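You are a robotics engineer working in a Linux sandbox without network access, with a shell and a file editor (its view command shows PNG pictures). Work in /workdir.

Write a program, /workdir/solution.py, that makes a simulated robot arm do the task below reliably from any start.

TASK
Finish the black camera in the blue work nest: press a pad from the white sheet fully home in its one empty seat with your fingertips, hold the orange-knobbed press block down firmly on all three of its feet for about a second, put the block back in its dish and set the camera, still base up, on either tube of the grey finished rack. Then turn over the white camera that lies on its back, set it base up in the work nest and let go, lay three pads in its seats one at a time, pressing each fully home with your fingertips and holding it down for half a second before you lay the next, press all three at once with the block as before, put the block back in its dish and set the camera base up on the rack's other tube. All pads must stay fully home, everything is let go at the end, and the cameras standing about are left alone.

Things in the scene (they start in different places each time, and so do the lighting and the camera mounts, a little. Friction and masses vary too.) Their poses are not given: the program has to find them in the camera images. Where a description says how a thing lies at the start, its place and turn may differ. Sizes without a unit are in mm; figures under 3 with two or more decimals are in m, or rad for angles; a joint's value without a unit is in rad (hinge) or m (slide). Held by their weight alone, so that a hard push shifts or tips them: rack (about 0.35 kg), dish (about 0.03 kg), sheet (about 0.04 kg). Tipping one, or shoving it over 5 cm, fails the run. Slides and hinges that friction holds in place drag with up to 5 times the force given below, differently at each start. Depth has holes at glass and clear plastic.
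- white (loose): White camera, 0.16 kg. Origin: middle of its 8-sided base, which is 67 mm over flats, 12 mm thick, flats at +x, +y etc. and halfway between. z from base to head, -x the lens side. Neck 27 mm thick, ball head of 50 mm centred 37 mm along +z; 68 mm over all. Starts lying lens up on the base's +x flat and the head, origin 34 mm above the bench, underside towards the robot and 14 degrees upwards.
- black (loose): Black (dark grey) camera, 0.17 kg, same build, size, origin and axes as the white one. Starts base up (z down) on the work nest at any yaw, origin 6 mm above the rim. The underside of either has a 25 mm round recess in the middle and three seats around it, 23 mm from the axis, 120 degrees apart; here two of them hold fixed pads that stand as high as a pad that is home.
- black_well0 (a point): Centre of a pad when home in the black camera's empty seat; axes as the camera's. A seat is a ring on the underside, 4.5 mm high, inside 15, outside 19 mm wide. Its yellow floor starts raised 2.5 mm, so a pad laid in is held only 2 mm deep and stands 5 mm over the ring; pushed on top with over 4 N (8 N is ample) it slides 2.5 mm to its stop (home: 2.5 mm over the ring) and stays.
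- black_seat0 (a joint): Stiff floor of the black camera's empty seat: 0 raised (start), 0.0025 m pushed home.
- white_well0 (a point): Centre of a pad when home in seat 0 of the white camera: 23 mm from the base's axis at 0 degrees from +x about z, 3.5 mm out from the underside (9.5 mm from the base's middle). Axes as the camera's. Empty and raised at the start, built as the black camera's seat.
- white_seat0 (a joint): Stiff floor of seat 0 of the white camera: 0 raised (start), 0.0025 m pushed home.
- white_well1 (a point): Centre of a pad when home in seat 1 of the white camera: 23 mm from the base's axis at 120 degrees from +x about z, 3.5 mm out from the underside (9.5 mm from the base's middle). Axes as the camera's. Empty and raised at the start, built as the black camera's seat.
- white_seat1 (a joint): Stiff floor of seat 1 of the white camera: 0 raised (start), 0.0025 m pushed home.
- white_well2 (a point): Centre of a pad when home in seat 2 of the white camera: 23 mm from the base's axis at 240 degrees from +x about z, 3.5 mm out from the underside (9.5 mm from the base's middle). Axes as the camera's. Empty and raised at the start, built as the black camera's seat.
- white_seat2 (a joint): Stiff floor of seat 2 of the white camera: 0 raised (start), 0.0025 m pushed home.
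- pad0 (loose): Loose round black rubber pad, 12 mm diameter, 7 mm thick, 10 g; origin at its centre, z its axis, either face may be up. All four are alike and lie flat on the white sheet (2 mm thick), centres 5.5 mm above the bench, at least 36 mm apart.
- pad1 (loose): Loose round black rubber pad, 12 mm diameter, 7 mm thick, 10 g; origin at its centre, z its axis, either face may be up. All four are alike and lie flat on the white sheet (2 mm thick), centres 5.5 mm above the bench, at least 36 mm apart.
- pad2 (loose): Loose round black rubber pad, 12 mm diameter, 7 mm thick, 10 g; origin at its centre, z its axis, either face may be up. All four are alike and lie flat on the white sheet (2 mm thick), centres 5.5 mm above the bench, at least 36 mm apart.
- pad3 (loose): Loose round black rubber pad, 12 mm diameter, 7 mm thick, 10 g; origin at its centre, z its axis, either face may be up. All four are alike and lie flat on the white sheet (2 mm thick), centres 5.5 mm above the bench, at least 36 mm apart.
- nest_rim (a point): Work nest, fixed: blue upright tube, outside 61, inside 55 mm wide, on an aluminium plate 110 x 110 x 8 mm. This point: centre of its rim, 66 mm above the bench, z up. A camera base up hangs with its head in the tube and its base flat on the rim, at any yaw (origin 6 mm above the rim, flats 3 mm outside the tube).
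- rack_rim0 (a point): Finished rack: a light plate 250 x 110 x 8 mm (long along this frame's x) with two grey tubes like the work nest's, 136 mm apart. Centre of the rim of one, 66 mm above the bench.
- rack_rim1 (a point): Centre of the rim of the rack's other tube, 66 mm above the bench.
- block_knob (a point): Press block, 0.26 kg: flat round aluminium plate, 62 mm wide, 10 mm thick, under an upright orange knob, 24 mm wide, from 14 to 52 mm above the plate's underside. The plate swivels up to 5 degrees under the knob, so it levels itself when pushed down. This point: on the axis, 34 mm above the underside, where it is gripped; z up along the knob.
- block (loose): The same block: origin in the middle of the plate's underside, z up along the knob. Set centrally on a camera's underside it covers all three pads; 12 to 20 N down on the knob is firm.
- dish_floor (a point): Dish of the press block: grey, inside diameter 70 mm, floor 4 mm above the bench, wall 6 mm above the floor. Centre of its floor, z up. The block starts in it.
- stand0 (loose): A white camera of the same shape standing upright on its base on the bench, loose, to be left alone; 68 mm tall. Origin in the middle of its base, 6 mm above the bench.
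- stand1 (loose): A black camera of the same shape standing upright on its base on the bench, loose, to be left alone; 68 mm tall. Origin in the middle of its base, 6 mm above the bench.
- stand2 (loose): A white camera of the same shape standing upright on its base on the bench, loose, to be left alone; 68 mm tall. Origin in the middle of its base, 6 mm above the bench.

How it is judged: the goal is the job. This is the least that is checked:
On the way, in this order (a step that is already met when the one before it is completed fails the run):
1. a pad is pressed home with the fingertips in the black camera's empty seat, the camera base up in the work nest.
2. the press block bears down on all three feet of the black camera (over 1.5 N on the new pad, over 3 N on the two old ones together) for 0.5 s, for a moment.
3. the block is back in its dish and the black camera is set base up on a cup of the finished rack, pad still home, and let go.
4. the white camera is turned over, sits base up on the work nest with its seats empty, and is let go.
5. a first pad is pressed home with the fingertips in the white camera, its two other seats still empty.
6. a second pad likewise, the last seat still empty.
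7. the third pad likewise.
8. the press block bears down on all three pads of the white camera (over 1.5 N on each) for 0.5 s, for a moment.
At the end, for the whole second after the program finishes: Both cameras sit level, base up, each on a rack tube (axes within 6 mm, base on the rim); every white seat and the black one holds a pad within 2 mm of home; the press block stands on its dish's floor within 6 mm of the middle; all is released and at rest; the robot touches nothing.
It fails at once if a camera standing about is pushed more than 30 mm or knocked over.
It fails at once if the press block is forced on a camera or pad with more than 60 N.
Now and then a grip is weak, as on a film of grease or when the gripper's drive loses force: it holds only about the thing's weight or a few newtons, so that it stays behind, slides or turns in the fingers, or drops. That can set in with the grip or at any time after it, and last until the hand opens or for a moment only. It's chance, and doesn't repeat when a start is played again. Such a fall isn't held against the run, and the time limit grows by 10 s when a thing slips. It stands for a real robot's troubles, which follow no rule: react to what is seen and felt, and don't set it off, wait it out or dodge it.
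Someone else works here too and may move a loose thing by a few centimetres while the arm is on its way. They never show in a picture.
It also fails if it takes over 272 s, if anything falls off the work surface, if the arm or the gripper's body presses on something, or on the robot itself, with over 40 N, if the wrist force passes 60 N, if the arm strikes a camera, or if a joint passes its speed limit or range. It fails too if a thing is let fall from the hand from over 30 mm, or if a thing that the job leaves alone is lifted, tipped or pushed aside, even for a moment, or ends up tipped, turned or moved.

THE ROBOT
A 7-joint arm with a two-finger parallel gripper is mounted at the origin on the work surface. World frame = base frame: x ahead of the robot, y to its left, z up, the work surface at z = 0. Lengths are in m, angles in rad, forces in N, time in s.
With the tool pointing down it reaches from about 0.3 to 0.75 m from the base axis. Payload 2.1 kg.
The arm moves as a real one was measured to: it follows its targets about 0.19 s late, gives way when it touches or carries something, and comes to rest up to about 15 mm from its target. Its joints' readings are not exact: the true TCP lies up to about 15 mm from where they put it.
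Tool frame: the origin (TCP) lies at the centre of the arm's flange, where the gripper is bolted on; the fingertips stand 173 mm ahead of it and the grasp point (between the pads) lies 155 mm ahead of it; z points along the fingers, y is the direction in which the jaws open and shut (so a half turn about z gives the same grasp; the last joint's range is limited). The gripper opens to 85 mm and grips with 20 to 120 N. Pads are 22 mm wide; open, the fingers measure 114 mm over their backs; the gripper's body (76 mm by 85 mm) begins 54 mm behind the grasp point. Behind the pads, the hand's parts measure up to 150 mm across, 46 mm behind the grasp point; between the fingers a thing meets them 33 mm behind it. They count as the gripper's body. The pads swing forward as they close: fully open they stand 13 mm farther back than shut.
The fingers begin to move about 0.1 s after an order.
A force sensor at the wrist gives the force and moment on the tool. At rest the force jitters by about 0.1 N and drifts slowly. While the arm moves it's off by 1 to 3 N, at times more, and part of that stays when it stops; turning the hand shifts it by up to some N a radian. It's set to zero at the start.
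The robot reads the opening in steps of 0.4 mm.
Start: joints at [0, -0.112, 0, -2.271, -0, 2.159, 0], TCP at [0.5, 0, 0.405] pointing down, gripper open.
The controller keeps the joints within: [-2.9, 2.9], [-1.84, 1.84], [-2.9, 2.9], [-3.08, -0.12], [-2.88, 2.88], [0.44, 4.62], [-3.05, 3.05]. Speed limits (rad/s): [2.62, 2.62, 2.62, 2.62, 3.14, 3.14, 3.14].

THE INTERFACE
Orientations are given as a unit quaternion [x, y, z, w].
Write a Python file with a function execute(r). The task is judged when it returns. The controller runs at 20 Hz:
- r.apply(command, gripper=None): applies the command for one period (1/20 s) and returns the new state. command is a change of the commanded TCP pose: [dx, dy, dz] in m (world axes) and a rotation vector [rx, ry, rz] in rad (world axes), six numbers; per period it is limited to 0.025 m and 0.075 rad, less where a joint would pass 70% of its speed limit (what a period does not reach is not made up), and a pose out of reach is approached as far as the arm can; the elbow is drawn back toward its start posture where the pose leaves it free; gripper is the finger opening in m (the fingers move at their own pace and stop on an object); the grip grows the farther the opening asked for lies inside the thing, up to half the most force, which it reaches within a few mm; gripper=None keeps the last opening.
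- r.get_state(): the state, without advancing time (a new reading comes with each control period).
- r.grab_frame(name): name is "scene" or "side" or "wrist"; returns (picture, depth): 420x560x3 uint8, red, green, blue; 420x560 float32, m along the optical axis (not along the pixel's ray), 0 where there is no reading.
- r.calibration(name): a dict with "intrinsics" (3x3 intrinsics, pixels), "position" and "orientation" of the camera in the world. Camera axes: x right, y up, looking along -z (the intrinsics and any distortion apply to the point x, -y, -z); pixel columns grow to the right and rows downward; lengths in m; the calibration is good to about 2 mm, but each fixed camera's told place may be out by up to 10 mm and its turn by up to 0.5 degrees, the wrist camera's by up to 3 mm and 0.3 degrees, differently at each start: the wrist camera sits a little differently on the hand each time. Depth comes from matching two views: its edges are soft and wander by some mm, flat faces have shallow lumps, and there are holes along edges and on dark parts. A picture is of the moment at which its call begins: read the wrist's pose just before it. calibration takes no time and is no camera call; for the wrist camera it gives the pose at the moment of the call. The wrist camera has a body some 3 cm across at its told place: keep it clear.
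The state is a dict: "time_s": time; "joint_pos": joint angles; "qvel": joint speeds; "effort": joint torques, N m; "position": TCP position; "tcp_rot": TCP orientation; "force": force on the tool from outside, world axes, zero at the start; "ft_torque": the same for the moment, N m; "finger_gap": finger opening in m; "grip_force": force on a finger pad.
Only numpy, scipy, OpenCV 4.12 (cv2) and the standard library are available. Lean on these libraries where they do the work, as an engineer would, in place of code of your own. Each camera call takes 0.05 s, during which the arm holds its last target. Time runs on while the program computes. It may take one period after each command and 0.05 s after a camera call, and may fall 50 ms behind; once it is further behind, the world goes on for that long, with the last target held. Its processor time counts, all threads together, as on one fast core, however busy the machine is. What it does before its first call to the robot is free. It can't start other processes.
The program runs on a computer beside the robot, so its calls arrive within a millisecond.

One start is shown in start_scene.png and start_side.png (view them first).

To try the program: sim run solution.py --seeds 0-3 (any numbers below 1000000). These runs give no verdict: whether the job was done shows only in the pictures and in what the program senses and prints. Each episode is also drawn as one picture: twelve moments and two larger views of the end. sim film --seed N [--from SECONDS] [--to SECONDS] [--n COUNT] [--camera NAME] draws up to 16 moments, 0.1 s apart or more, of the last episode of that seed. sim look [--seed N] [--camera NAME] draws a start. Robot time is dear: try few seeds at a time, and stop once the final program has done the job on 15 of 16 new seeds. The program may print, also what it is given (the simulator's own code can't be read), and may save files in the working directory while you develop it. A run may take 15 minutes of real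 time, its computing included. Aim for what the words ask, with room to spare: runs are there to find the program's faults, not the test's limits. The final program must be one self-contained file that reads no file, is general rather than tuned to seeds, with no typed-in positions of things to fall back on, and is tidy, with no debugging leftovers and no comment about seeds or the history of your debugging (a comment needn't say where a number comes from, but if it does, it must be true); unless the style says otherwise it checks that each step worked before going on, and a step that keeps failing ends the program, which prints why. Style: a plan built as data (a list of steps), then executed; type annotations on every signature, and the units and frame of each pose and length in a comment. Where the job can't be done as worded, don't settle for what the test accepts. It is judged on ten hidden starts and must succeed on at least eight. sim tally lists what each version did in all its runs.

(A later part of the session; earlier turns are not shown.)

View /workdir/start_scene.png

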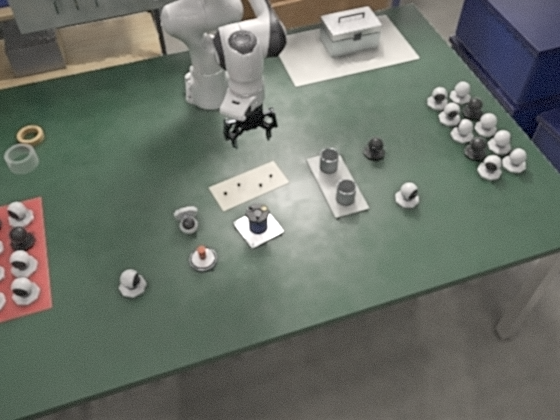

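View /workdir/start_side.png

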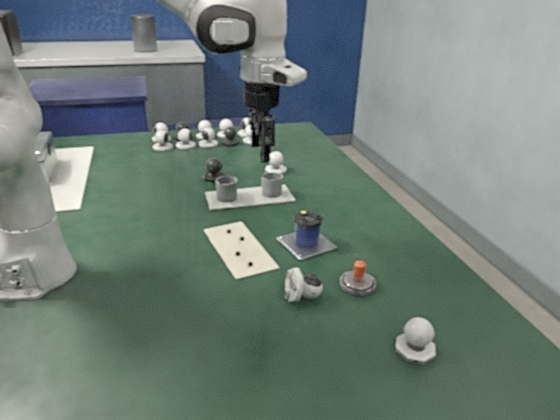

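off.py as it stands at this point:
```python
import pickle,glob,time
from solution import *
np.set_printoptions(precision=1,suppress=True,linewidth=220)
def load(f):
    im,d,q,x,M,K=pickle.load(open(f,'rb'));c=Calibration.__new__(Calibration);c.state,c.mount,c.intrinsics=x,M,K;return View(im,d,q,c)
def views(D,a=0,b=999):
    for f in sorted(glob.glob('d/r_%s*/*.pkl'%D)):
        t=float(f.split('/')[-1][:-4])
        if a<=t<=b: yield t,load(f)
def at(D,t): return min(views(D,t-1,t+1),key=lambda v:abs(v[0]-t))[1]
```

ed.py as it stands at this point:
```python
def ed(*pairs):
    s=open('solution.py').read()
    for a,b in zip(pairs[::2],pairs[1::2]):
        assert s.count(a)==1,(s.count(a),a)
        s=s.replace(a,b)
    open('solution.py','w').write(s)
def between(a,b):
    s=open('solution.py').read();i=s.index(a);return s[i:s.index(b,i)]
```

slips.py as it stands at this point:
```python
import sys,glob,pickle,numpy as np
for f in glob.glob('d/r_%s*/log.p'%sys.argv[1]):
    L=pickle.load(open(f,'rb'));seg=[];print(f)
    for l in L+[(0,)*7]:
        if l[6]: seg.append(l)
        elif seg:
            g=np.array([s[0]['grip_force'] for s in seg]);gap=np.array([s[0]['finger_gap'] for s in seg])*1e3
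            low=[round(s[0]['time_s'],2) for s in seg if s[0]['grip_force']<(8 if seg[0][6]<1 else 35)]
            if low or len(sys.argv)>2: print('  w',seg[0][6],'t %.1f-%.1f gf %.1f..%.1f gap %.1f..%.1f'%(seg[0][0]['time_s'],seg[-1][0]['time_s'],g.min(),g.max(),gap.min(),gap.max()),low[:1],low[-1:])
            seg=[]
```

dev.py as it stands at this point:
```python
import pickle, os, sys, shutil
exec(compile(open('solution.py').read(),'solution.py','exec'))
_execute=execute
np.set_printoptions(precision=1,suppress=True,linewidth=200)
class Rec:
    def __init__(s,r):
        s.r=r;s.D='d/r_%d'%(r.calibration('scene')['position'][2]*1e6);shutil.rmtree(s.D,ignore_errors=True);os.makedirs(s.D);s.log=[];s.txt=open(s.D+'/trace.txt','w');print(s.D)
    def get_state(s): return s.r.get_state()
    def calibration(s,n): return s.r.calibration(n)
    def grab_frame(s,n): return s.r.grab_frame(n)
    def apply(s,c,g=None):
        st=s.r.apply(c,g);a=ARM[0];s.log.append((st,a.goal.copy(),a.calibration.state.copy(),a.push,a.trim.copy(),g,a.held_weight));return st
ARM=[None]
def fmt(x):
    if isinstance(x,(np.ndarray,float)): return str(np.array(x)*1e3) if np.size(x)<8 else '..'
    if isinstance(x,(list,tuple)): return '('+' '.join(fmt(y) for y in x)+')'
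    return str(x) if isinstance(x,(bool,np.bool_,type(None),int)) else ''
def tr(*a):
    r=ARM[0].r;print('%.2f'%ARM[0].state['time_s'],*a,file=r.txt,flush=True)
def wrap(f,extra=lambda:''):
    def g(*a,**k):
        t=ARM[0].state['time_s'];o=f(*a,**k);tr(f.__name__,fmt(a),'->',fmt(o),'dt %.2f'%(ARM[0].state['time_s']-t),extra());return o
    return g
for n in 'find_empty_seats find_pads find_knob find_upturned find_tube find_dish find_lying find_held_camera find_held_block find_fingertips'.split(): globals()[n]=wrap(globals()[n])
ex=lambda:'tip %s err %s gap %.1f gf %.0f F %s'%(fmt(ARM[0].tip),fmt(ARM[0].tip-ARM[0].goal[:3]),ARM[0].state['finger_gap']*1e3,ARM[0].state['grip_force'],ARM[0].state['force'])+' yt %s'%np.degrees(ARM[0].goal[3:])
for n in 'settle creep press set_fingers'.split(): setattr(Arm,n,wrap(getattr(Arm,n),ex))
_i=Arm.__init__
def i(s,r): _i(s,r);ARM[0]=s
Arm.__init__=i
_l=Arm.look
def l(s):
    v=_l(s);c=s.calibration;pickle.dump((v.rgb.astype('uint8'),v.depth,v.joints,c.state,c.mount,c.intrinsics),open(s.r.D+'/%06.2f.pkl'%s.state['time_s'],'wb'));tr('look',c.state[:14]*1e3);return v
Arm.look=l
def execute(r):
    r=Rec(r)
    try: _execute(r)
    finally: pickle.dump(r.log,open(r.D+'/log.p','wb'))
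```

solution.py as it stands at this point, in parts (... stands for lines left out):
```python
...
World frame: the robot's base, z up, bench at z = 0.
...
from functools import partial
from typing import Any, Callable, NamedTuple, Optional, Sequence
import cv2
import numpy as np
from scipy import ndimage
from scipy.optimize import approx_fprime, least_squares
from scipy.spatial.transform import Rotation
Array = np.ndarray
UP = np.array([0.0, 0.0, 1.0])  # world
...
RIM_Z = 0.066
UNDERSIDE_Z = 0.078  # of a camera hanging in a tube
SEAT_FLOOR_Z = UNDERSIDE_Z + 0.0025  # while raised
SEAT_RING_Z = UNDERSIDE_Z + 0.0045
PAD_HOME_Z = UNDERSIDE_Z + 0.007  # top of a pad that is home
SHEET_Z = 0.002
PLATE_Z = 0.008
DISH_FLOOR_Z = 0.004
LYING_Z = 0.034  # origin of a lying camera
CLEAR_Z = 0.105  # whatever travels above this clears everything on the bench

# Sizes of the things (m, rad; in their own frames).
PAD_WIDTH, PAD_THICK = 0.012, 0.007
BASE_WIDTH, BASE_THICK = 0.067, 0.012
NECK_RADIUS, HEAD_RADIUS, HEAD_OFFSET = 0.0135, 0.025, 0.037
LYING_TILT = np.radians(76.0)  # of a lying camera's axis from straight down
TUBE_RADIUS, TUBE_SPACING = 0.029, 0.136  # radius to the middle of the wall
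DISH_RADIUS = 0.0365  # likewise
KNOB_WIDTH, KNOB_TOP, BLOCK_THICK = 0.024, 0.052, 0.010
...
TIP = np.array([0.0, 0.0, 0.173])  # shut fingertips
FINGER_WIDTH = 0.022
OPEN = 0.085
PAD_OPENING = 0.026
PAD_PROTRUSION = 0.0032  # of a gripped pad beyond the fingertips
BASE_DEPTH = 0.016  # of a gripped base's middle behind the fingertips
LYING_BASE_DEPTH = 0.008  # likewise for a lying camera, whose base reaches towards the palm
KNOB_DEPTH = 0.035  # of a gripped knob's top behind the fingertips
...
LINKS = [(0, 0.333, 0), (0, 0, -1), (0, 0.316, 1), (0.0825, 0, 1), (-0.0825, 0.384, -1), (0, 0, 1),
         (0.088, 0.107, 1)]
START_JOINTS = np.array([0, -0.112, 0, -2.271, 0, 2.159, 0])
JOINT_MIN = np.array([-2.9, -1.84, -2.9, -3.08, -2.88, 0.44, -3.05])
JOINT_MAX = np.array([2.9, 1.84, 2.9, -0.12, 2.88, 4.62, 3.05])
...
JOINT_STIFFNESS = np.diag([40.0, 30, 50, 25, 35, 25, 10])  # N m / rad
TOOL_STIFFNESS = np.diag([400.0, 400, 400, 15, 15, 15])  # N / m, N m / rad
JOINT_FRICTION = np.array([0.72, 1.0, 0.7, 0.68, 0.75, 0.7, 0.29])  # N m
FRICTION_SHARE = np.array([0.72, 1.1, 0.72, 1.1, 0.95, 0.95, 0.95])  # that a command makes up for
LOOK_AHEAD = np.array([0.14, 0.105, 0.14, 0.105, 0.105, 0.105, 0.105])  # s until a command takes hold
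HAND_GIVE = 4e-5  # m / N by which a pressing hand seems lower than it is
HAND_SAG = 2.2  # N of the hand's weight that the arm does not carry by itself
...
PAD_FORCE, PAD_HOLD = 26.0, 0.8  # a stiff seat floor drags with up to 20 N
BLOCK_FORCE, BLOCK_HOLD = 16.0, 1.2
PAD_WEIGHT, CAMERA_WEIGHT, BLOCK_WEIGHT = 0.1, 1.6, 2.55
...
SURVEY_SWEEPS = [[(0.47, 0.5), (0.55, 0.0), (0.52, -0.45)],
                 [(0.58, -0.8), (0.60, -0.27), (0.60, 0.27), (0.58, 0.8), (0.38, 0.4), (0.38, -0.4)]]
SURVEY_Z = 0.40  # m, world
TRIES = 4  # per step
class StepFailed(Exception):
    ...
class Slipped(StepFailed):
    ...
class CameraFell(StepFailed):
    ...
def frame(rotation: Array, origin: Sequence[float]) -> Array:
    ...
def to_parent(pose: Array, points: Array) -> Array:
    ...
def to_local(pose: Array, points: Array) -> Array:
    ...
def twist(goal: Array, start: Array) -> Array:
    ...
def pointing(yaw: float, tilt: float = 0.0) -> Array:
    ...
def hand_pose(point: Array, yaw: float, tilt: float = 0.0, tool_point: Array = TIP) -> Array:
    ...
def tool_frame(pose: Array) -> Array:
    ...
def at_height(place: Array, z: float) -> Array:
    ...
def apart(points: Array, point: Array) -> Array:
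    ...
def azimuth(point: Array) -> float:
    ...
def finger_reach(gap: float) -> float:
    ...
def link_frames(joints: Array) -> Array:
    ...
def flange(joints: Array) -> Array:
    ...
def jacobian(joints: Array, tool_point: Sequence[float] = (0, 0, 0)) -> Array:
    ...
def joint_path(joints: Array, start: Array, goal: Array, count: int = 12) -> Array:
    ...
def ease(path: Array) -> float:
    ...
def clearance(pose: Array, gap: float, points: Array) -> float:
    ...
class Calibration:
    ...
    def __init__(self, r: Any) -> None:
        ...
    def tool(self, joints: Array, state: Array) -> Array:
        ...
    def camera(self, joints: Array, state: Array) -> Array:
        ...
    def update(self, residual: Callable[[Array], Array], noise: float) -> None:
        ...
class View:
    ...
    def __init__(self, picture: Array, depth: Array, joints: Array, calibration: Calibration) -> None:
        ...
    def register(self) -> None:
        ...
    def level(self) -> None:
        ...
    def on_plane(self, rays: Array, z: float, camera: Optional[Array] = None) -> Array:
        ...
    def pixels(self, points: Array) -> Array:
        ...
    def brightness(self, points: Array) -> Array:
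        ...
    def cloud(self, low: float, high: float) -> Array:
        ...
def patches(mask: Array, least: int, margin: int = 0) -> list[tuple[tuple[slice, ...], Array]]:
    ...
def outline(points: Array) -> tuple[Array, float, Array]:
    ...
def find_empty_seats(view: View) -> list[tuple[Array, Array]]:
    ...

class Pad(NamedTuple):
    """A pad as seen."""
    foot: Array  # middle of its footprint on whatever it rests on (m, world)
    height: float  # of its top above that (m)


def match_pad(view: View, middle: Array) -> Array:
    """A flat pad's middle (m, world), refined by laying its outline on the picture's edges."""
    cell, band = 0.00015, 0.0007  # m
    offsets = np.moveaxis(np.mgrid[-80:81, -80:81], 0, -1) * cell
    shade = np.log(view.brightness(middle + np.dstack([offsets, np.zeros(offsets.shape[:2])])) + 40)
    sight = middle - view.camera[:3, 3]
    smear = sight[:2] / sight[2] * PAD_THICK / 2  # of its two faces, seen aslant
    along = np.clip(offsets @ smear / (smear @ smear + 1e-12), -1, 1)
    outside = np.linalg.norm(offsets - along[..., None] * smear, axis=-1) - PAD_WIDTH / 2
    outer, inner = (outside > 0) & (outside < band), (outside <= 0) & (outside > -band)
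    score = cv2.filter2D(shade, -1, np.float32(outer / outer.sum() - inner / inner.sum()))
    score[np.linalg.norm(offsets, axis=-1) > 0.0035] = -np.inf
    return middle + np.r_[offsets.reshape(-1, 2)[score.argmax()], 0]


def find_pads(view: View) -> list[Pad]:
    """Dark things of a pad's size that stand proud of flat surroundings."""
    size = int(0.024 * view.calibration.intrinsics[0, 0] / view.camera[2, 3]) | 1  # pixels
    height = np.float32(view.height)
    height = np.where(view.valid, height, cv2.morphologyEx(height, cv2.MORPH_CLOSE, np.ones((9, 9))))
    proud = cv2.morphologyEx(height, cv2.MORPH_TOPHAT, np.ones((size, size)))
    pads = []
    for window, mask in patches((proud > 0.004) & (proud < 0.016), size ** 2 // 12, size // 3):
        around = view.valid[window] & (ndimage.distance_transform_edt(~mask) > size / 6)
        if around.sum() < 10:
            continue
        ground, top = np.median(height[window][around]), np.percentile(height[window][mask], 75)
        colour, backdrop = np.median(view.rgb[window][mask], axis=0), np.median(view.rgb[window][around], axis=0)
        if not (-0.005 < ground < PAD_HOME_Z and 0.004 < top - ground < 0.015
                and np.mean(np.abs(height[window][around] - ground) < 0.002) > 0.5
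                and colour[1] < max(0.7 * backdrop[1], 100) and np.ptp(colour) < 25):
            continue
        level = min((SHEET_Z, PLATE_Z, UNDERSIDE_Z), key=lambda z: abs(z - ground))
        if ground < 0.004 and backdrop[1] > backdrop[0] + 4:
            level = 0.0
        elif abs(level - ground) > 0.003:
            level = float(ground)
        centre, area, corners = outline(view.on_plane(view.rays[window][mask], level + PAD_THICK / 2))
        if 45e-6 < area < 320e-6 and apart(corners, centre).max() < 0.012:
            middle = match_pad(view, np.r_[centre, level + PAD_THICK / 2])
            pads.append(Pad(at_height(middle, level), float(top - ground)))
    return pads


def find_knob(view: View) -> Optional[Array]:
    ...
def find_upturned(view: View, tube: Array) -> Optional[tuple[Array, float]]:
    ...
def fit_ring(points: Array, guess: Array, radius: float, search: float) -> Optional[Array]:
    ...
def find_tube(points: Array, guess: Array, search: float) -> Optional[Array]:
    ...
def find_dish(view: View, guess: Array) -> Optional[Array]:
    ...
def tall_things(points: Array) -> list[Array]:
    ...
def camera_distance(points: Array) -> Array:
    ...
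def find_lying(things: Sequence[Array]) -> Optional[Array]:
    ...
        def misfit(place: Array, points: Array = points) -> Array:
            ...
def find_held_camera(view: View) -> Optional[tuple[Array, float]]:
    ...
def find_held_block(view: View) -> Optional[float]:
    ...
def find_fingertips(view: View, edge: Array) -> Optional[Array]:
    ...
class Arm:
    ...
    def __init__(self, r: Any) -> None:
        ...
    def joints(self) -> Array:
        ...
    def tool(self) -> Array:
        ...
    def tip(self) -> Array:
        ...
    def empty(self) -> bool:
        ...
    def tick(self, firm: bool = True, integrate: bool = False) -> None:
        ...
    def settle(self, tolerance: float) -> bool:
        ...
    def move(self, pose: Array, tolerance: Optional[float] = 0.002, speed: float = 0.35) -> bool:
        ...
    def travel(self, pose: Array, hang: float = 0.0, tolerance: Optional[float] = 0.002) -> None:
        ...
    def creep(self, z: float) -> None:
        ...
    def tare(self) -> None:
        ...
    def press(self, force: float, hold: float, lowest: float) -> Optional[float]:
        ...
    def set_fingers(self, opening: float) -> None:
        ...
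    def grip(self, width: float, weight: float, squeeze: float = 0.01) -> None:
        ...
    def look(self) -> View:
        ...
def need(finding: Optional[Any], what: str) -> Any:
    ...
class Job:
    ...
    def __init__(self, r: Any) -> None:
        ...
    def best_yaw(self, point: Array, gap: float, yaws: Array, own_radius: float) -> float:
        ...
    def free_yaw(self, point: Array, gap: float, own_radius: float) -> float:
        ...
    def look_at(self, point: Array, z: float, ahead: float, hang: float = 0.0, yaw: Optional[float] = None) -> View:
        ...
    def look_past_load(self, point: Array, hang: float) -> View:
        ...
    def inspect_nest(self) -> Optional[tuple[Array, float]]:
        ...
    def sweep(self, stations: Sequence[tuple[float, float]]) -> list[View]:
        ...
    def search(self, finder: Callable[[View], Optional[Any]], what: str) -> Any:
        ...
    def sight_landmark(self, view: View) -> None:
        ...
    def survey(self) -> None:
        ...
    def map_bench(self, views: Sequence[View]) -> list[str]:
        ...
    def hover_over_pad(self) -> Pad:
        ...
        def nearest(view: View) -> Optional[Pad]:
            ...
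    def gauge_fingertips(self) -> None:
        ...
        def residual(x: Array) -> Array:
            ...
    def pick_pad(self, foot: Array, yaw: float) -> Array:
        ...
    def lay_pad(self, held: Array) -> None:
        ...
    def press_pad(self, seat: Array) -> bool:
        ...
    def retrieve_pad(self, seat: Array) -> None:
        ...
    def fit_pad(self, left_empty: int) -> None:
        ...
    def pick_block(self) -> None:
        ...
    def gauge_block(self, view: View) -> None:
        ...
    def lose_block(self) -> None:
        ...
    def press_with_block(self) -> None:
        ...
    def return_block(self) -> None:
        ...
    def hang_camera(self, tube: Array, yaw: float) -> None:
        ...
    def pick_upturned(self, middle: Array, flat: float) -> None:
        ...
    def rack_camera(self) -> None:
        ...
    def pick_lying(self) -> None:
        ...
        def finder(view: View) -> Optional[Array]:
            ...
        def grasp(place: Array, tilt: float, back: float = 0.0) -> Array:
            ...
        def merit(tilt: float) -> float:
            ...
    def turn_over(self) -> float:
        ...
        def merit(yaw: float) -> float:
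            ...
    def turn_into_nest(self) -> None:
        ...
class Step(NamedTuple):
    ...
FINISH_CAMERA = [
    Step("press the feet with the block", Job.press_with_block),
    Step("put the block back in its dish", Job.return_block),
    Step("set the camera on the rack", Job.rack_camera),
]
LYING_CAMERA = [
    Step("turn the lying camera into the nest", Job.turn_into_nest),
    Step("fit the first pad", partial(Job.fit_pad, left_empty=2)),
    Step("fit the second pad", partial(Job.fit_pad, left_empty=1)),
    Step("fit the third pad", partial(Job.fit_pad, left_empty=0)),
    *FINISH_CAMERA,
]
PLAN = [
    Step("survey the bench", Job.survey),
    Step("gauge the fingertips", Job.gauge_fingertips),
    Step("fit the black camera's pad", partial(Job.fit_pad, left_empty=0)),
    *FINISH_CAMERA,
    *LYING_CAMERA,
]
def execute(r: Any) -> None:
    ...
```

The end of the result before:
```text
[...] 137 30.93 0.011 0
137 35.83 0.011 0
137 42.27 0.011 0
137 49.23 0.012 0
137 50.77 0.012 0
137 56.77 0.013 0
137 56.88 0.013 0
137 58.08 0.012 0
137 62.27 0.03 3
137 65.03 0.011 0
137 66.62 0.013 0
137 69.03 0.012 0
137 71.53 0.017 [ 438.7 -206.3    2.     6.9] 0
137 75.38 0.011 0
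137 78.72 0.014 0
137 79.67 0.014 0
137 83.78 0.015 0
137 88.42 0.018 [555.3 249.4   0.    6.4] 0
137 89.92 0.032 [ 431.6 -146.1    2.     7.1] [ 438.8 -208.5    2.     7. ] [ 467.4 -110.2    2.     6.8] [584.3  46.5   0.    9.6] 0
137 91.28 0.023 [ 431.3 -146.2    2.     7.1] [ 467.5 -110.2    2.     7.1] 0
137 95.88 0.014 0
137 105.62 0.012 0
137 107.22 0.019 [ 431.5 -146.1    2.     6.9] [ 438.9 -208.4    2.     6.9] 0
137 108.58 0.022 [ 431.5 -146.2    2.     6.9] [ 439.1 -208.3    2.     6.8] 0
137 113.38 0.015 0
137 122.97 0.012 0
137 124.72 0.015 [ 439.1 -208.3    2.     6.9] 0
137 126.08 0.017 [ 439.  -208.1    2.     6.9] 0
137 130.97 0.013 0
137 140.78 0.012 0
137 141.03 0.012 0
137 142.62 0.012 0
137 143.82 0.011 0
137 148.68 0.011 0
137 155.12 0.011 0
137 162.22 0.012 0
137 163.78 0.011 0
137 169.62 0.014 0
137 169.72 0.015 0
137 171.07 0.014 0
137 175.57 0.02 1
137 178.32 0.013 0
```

```bash
cd /workdir; cat > padv.py <<'E'
from off import *
import sys
T=[]
for D,t in eval(sys.argv[1]):
    v=at(D,t)
    for p in find_pads(v):
        m=p.foot+[0,0,.0035];c=.00008;o=np.moveaxis(np.mgrid[-140:140,-140:140],0,-1)*c
        g=v.brightness(m+np.dstack([o,np.zeros(o.shape[:2])]));g=cv2.cvtColor(((g/255)**.6*255).astype('uint8'),8)
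        s=m-v.camera[:3,3];s=s[:2]/s[2]*.0035/c
        for k in(1,-1): cv2.circle(g,(int(140+k*s[1]),int(140+k*s[0])),75,(0,0,255) if k>0 else (0,255,0))
        cv2.putText(g,'%s %s'%(t,p.foot[:2]*1e3),(2,14),0,.5,(255,0,0));T.append(g)
while len(T)%6:T.append(T[0]*0)
cv2.imwrite('d/m.png',np.vstack([np.hstack(T[i:i+6]) for i in range(0,len(T),6)]))
E
python3 padv.py "[('1396',10),('1396',11.4),('1396',14.4),('1412',11.25),('1394',11.9),('137',15.2),('137',89.9)]"
```

View /workdir/d/m.png

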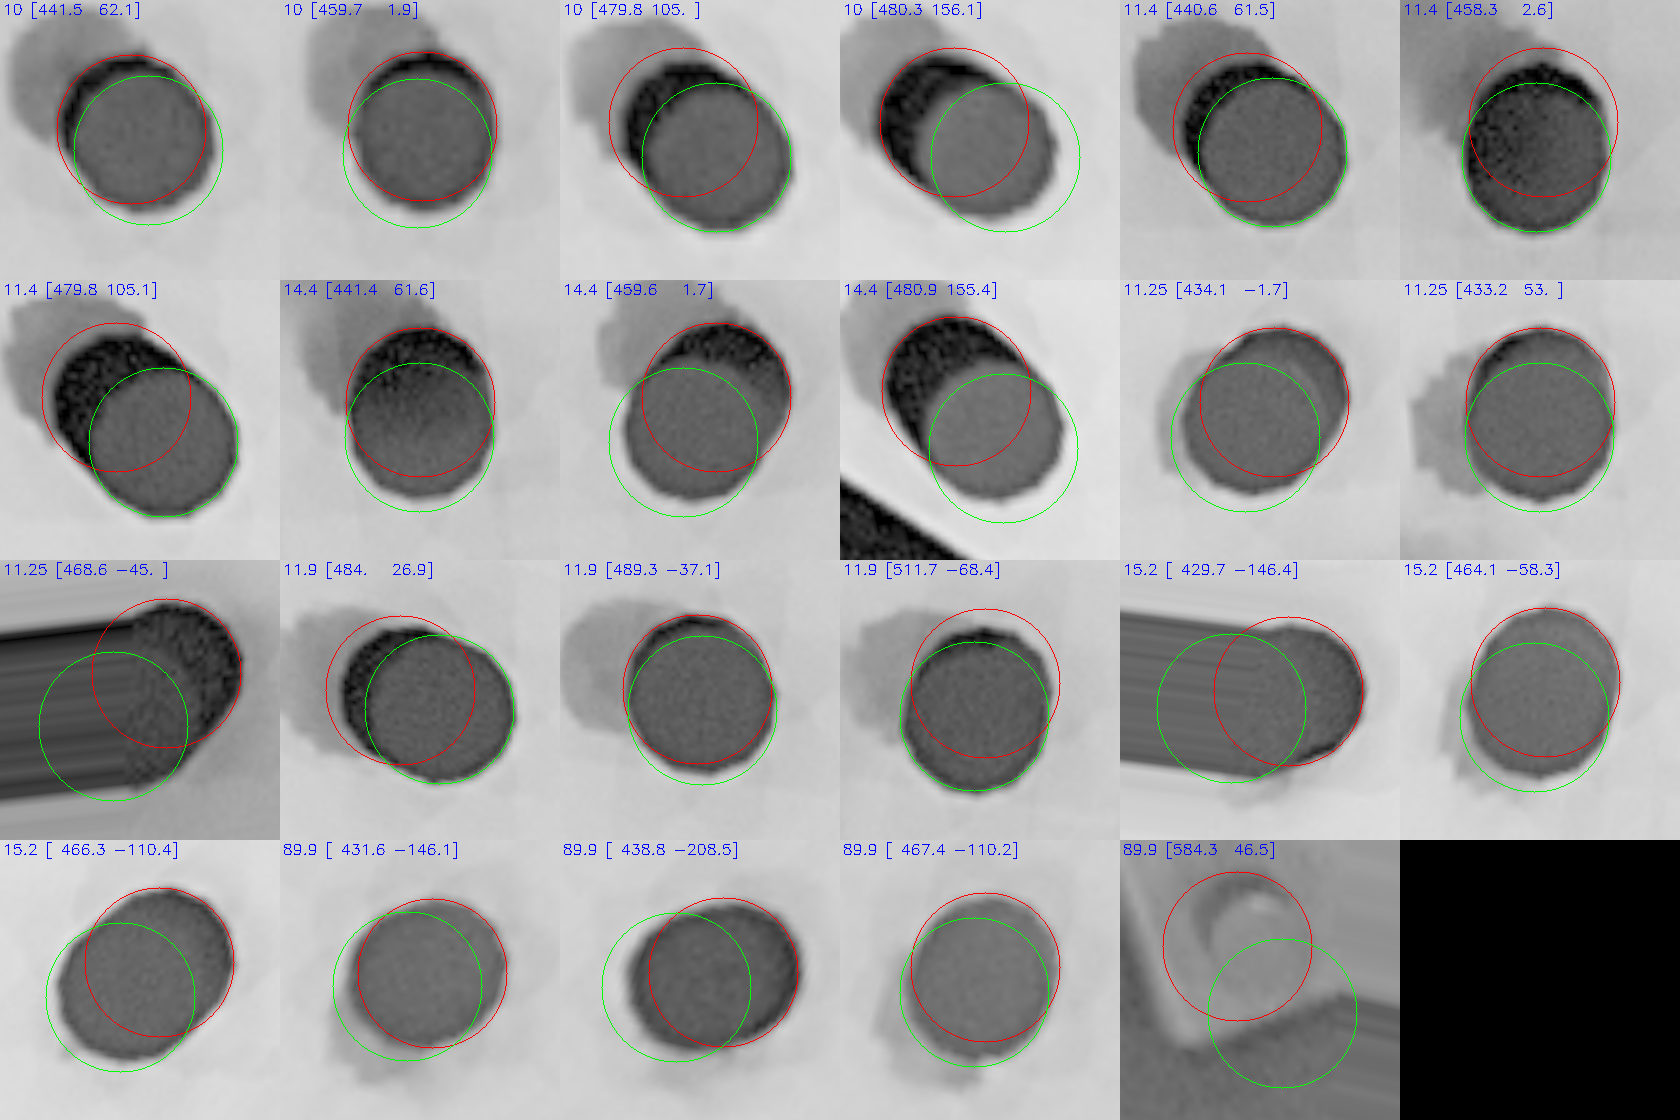

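```bash
cd /workdir; python3 - <<'E'
from ed import *
ed('''PAD_THICK / 2  # of its two faces, seen aslant''','''(PAD_THICK / 2 - PAD_BEVEL)  # of its two faces, seen aslant''',
'axis=-1) - PAD_WIDTH / 2','axis=-1) - 0.97 * PAD_WIDTH / 2','PAD_WIDTH, PAD_THICK = 0.012, 0.007','PAD_WIDTH, PAD_THICK, PAD_BEVEL = 0.012, 0.007, 0.001',
'def match_pad(view: View, middle: Array) -> Array:','def match_pad(view: View, middle: Array) -> Optional[Array]:',
'[score.argmax()], 0]\n','[score.argmax()], 0] if score.max() > 0.1 else None\n',
'''            pads.append(Pad(at_h''','''            if middle is not None:
                pads.append(Pad(at_h''')
E
python3 - <<'E'
from off import *
for D,a,b in (('1396',0,18),('137',88,130)):
    for t,v in views(D,a,b):
        P=find_pads(v);print(D,t,*[np.r_[p.foot,p.height]*1e3 for p in P if p.foot[2]<.06],sum(p.foot[2]>.06 for p in P))
E
sed -i "s|^def execute(r):|_p=print\ndef print(*a,**k):\n    if 'file' not in k and ARM[0]: tr('##',*a)\n    if 'done:' not in str(a[0]): _p(*a,**k)\ndef execute(r):|" dev.py
time sim run dev.py --seeds 0,2,3,4; python3 slips.py ""; grep " press ( 26\| press ( 36\|False" d/r_*/trace.txt | cut -c1-190
```

```text
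1396 0.05 [444.7  59.    2.    6.8] [461.2  -1.    2.    6.6] [485.3 101.5   2.    7. ] [486.5 151.1   2.    6.7] 0
1396 2.05 [439.7  61.4   2.    6.9] [479.9 104.5   2.    6.3] [480.  153.6   2.    6.2] 1
1396 3.9 [443.8  64.1   2.    6.6] [460.3   4.5   2.    6.2] [483.5 107.3   2.    6.4] [483.8 156.5   2.    5.9] 0
1396 5.5 [445.8  62.    2.    6.9] [487.  104.9   2.    6.3] [463.2   1.9   2.    6.6] 0
1396 8.06 0
1396 8.31 0
1396 10.01 [441.   61.8   2.    7. ] [459.1   2.2   2.    7. ] [480.4 105.6   2.    7. ] [480.1 154.9   2.    7. ] 0
1396 11.36 [440.9  61.8   2.    7.2] [459.1   2.3   2.    7. ] [480.3 105.6   2.    7.1] 0
1396 14.41 [441.   61.8   2.    7.1] [459.    2.3   2.    6.9] [480.  154.9   2.    6.8] 0
1396 17.51 [440.8  61.9   2.    7.1] [458.9   2.3   2.    7.2] [480.3 105.6   2.    7.1] 0
137 88.42 0
137 89.92 [ 431.2 -145.7    2.     7.1] [ 438.6 -207.5    2.     7. ] [ 467.2 -110.     2.     6.8] 0
137 91.28 [ 431.  -145.6    2.     7.1] [ 467.2 -110.     2.     7.1] 0
137 95.88 0
137 105.62 0
137 107.22 [ 431.1 -145.8    2.     6.9] [ 438.6 -207.7    2.     6.9] 0
137 108.58 [ 431.  -145.7    2.     6.9] [ 438.5 -207.6    2.     6.8] 0
137 113.38 0
137 122.97 0
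137 124.72 [ 438.6 -207.8    2.     6.9] 0
137 126.08 [ 438.5 -207.7    2.     6.9] 0
seed 0: ran (187.58 s, 0.43 s of it while the program computed)
  peaks (forces smoothed over 0.04 s; joint_speed as a share of its limit): {'wrist_N': 28.01, 'joint_speed': 0.32}
  printed:
    d/r_1412670
    Job finished.
seed 2: ran (193.1 s, 0.4 s of it while the program computed)
  peaks (forces smoothed over 0.04 s; joint_speed as a share of its limit): {'wrist_N': 27.56, 'joint_speed': 0.33}; upsets: ['rack was moved 19 mm at 60.3 s']
  printed:
    d/r_1394473
    Job finished.
seed 3: ran (198.82 s, 0.42 s of it while the program computed)
  peaks (forces smoothed over 0.04 s; joint_speed as a share of its limit): {'wrist_N': 27.54, 'joint_speed': 0.35}; upsets: ['rack was moved 25 mm at 10.7 s']
  printed:
    d/r_1396038
    Job finished.
seed 4: ran (182.23 s, 0.48 s of it while the program computed)
  peaks (forces smoothed over 0.04 s; joint_speed as a share of its limit): {'wrist_N': 28.04, 'joint_speed': 0.33}
  printed:
    d/r_1399102
    Job finished.
seed 0 drawn, picture: /workdir/pics/film_18_0.png
seed 2 drawn, picture: /workdir/pics/film_18_2.png
seed 3 drawn, picture: /workdir/pics/film_18_3.png
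seed 4 drawn, picture: /workdir/pics/film_18_4.png
4 run
d/r_1399102/log.p
  w 2.55 t 33.7-51.2 gf 17.8..62.8 gap 22.4..23.4 [36.53] [36.63]
d/r_1394473/log.p
d/r_1396038/log.p
d/r_1412670/log.p
  w 1.6 t 54.8-64.1 gf 20.6..68.2 gap 65.3..66.4 [54.88] [55.03]
d/r_1370464/log.p
d/r_1370464/trace.txt:26.18 press ( 26000.0 800.0 73.0) -> 84.76012868294453 dt 2.20 tip [538.6  64.6  84.5] err [0.5 0.1 0.8] gap -0.0 gf 6 F [-0.5  0.9 12.5] yt [7.3 0. ]
d/r_1370464/trace.txt:62.23 press ( 3600.0 100.0 42.99342860171094) -> 50.0404343122409 dt 1.55 tip [506.3 302.4  49.9] err [-0. -0. -0.] gap 65.3 gf 67 F [0.4 1.3 1.7] yt [30.9 -0.3]
d/r_1370464/trace.txt:83.72 press ( 3600.0 100.0 55.715334621963535) -> 63.38568974376479 dt 1.45 tip [514.2  78.   63.4] err [0.  0.1 0.2] gap 65.3 gf 69 F [-1.3 -0.5 -3.3] yt [-62.3 -46.3]
d/r_1370464/trace.txt:104.08 press ( 26000.0 800.0 73.0) -> 84.91339854556803 dt 2.35 tip [540.8  68.1  84.5] err [0.4 0.1 0.7] gap -0.0 gf 6 F [ 0.5  1.3 12.1] yt [7.7 0. ]
d/r_1370464/trace.txt:121.42 press ( 26000.0 800.0 73.0) -> 84.97037652050511 dt 2.40 tip [506.4  89.2  84.6] err [0.4 0.  0.7] gap -0.0 gf 6 F [ 0.2  0.8 11.7] yt [7.7 0. ]
d/r_1370464/trace.txt:139.12 press ( 26000.0 800.0 73.0) -> 84.96765006994573 dt 2.35 tip [504.6  49.3  84.6] err [0.4 0.  0.7] gap -0.0 gf 6 F [ 0.4  0.2 12.2] yt [7.7 0. ]
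d/r_1370464/trace.txt:175.53 press ( 3600.0 100.0 43.13065706910608) -> 50.09229674244036 dt 1.10 tip [372.9 292.9  50. ] err [ 0. -0.  0.] gap 65.7 gf 68 F [-0.6  0.8  0.9] yt [38.2 -0.3]
d/r_1394473/trace.txt:29.59 press ( 26000.0 800.0 73.0) -> 84.77040111586325 dt 2.25 tip [ 669.3 -116.7   84.7] err [ 0.4 -0.1  1. ] gap -0.0 gf 6 F [-0.2 -0.3 12. ] yt [-9.9  0. ]
d/r_1394473/trace.txt:69.74 press ( 3600.0 100.0 42.17891771133615) -> 49.72652353113279 dt 1.65 tip [702.  158.7  49.6] err [0.  0.1 0. ] gap 66.0 gf 43 F [-0.2 -0.1  1.9] yt [-2.2 -1. ]
d/r_1394473/trace.txt:93.14 press ( 3600.0 100.0 55.558315455985465) -> 62.788270078101064 dt 1.80 tip [ 698.3 -122.9   63. ] err [ 0.  -0.1  0.3] gap 65.3 gf 70 F [-0.4  1.3 -2.3] yt [120.5
d/r_1394473/trace.txt:115.79 press ( 26000.0 800.0 73.0) -> 84.53254256667168 dt 2.40 tip [ 702.9 -133.8   84.4] err [ 0.4 -0.2  1. ] gap -0.0 gf 6 F [-0.1 -0.4 11.1] yt [-9.5  0. ]
d/r_1394473/trace.txt:133.64 press ( 26000.0 800.0 73.0) -> 84.46354953653001 dt 2.45 tip [702.7 -93.7  84.3] err [ 0.4 -0.   0.9] gap -0.0 gf 6 F [-0.2 -0.4 11.8] yt [-9.5  0. ]
d/r_1394473/trace.txt:151.74 press ( 26000.0 800.0 73.0) -> 84.46552609833292 dt 2.40 tip [ 668.  -113.6   84.3] err [ 0.4 -0.1  0.9] gap -0.0 gf 6 F [ 0.2 -0.8 11.2] yt [-9.5  0. ]
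d/r_1394473/trace.txt:188.19 press ( 3600.0 100.0 42.45379497549985) -> 49.502462824239224 dt 1.65 tip [569.4 178.9  49.4] err [-0. -0. -0.] gap 65.7 gf 68 F [-1.4  0.1  1.2] yt [-27.2  -0.3
d/r_1396038/trace.txt:28.74 press ( 26000.0 800.0 73.0) -> 84.80953033905278 dt 2.25 tip [623.  -17.8  84.6] err [ 0.5 -0.   0.9] gap -0.0 gf 6 F [-0.7 -0.7 11.4] yt [0.1 0. ]
d/r_1396038/trace.txt:74.44 press ( 3600.0 100.0 42.79479286506913) -> 49.90855789626213 dt 1.90 tip [638.8 301.1  49.8] err [-0. -0.  0.] gap 65.3 gf 67 F [-0.1 -1.   1.2] yt [-49.4  -0.3]
d/r_1396038/trace.txt:98.34 press ( 3600.0 100.0 58.89458186234764) -> 66.39560767539824 dt 1.65 tip [643.4  -8.4  66.5] err [ 0.1 -0.1  0.2] gap 65.7 gf 68 F [-0.8 -0.3 -2.3] yt [130.2 -64.
d/r_1396038/trace.txt:120.09 press ( 26000.0 800.0 73.0) -> 84.50551546448689 dt 2.25 tip [648.8 -15.2  84.3] err [ 0.5 -0.1  0.9] gap -0.0 gf 6 F [-0.3 -0.1 11.7] yt [0.2 0. ]
d/r_1396038/trace.txt:135.99 press ( 26000.0 800.0 73.0) -> 84.5211613637854 dt 2.25 tip [640.9  23.7  84.3] err [0.4 0.1 0.9] gap -0.0 gf 6 F [-0.  -0.1 11.5] yt [0.2 0. ]
d/r_1396038/trace.txt:152.54 press ( 26000.0 800.0 73.0) -> 84.60978448015986 dt 2.45 tip [611.1  -2.1  84.3] err [0.5 0.1 0.8] gap -0.0 gf 6 F [-0.1 -0.1 11.9] yt [0.2 0. ]
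d/r_1396038/trace.txt:193.09 press ( 3600.0 100.0 42.79549715964308) -> 49.71853340053331 dt 1.45 tip [503.7 294.1  49.6] err [-0.  0. -0.] gap 65.7 gf 68 F [-0.1 -0.5  1.5] yt [-44.3  -0.3]
d/r_1399102/trace.txt:25.78 press ( 26000.0 800.0 73.0) -> 84.86028855663358 dt 2.20 tip [534.9 -46.6  84.6] err [ 0.5 -0.   0.8] gap -0.0 gf 6 F [-0.3  0.6 12.6] yt [-3.3  0. ]
d/r_1399102/trace.txt:39.28 settle ( 1.0) -> False dt 2.25 tip [552.8 -29.9 108.5] err [0.9 0.4 2.2] gap 22.4 gf 61 F [0.1 1.4 0.2] yt [-3.1  0. ]
d/r_1399102/trace.txt:65.63 press ( 3600.0 100.0 43.0040938639119) -> 50.12979174277029 dt 0.90 tip [530.9 249.2  50. ] err [-0. -0. -0.] gap 65.3 gf 67 F [-0.4 -0.5  1.5] yt [25.2 -0.2]
d/r_1399102/trace.txt:89.22 press ( 3600.0 100.0 55.26649009860026) -> 62.86712650702386 dt 1.55 tip [549.3 -39.8  62.9] err [ 0.  -0.   0.2] gap 65.7 gf 69 F [ 2.2  0.8 -1.6] yt [ 66.9 -52.
d/r_1399102/trace.txt:107.72 press ( 26000.0 800.0 73.0) -> 85.06282672410097 dt 2.20 tip [575.9 -26.4  84.7] err [ 0.4 -0.   0.8] gap -0.0 gf 6 F [ 0.1  0.2 12. ] yt [-3.1  0. ]
d/r_1399102/trace.txt:122.77 press ( 26000.0 800.0 73.0) -> 85.06489139007923 dt 2.20 tip [543.6 -50.5  84.7] err [ 0.4 -0.1  0.7] gap -0.0 gf 6 F [ 0.1  1.  11.2] yt [-3.1  0. ]
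d/r_1399102/trace.txt:137.97 press ( 26000.0 800.0 73.0) -> 84.9573523902805 dt 2.20 tip [538.5 -10.7  84.6] err [ 0.4 -0.   0.7] gap 0.0 gf 6 F [ 0.2  0.3 11.9] yt [-3.1  0. ]
d/r_1399102/trace.txt:177.92 press ( 3600.0 100.0 42.96078779410605) -> 50.15636588204597 dt 0.95 tip [394.8 246.2  50. ] err [0. 0. 0.] gap 65.7 gf 68 F [-0.7 -0.7  0.6] yt [32.  -0.3]
d/r_1412670/trace.txt:27.23 press ( 26000.0 800.0 73.0) -> 84.79877060524365 dt 2.20 tip [570.4 105.1  84.6] err [0.5 0.1 0.9] gap -0.0 gf 6 F [-1.5  0.1 12.2] yt [8.6 0. ]
d/r_1412670/trace.txt:64.08 press ( 3600.0 100.0 44.97350332950825) -> 52.13054444618808 dt 1.50 tip [539.4 379.4  52. ] err [0. 0. 0.] gap 65.3 gf 67 F [-2.3  0.1  2.2] yt [35.2  0.6]
d/r_1412670/trace.txt:91.93 press ( 3600.0 100.0 55.11174215379528) -> 62.52428784689946 dt 1.85 tip [565.3  90.7  62.4] err [ 0. -0.  0.] gap 65.3 gf 70 F [ 0.7 -4.5  1.6] yt [-121.4  -46.2
d/r_1412670/trace.txt:112.23 press ( 26000.0 800.0 73.0) -> 84.97874348780746 dt 2.40 tip [570.6 102.8  84.6] err [ 0.4 -0.   0.7] gap -0.0 gf 6 F [-1.   0.8 12.1] yt [8.6 0. ]
d/r_1412670/trace.txt:124.38 settle ( 0.5) -> False dt 2.25 tip [570.4  63.9  89.6] err [ 0.   0.5 -0.1] gap 9.2 gf 15 F [-0.6  0.9 -0.2] yt [8.6 0. ]
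d/r_1412670/trace.txt:129.83 press ( 26000.0 800.0 73.0) -> 84.99849147340628 dt 2.35 tip [569.8  62.8  84.7] err [ 0.4 -0.   0.7] gap -0.0 gf 6 F [-0.5  0.8 12. ] yt [8.6 0. ]
d/r_1412670/trace.txt:146.73 press ( 26000.0 800.0 73.0) -> 84.9601844600005 dt 2.35 tip [535.2  83.4  84.7] err [0.5 0.  0.8] gap -0.0 gf 6 F [-0.4  0.6 11.7] yt [8.6 0. ]
d/r_1412670/trace.txt:183.33 press ( 3600.0 100.0 42.68490080389415) -> 49.766545217412165 dt 1.45 tip [408.8 414.6  49.7] err [-0.  0.  0.] gap 65.7 gf 67 F [-3.6 -0.7  2.1] yt [45.4 -0.3]

real	4m1.677s
user	0m0.025s
sys	0m0.004s
```

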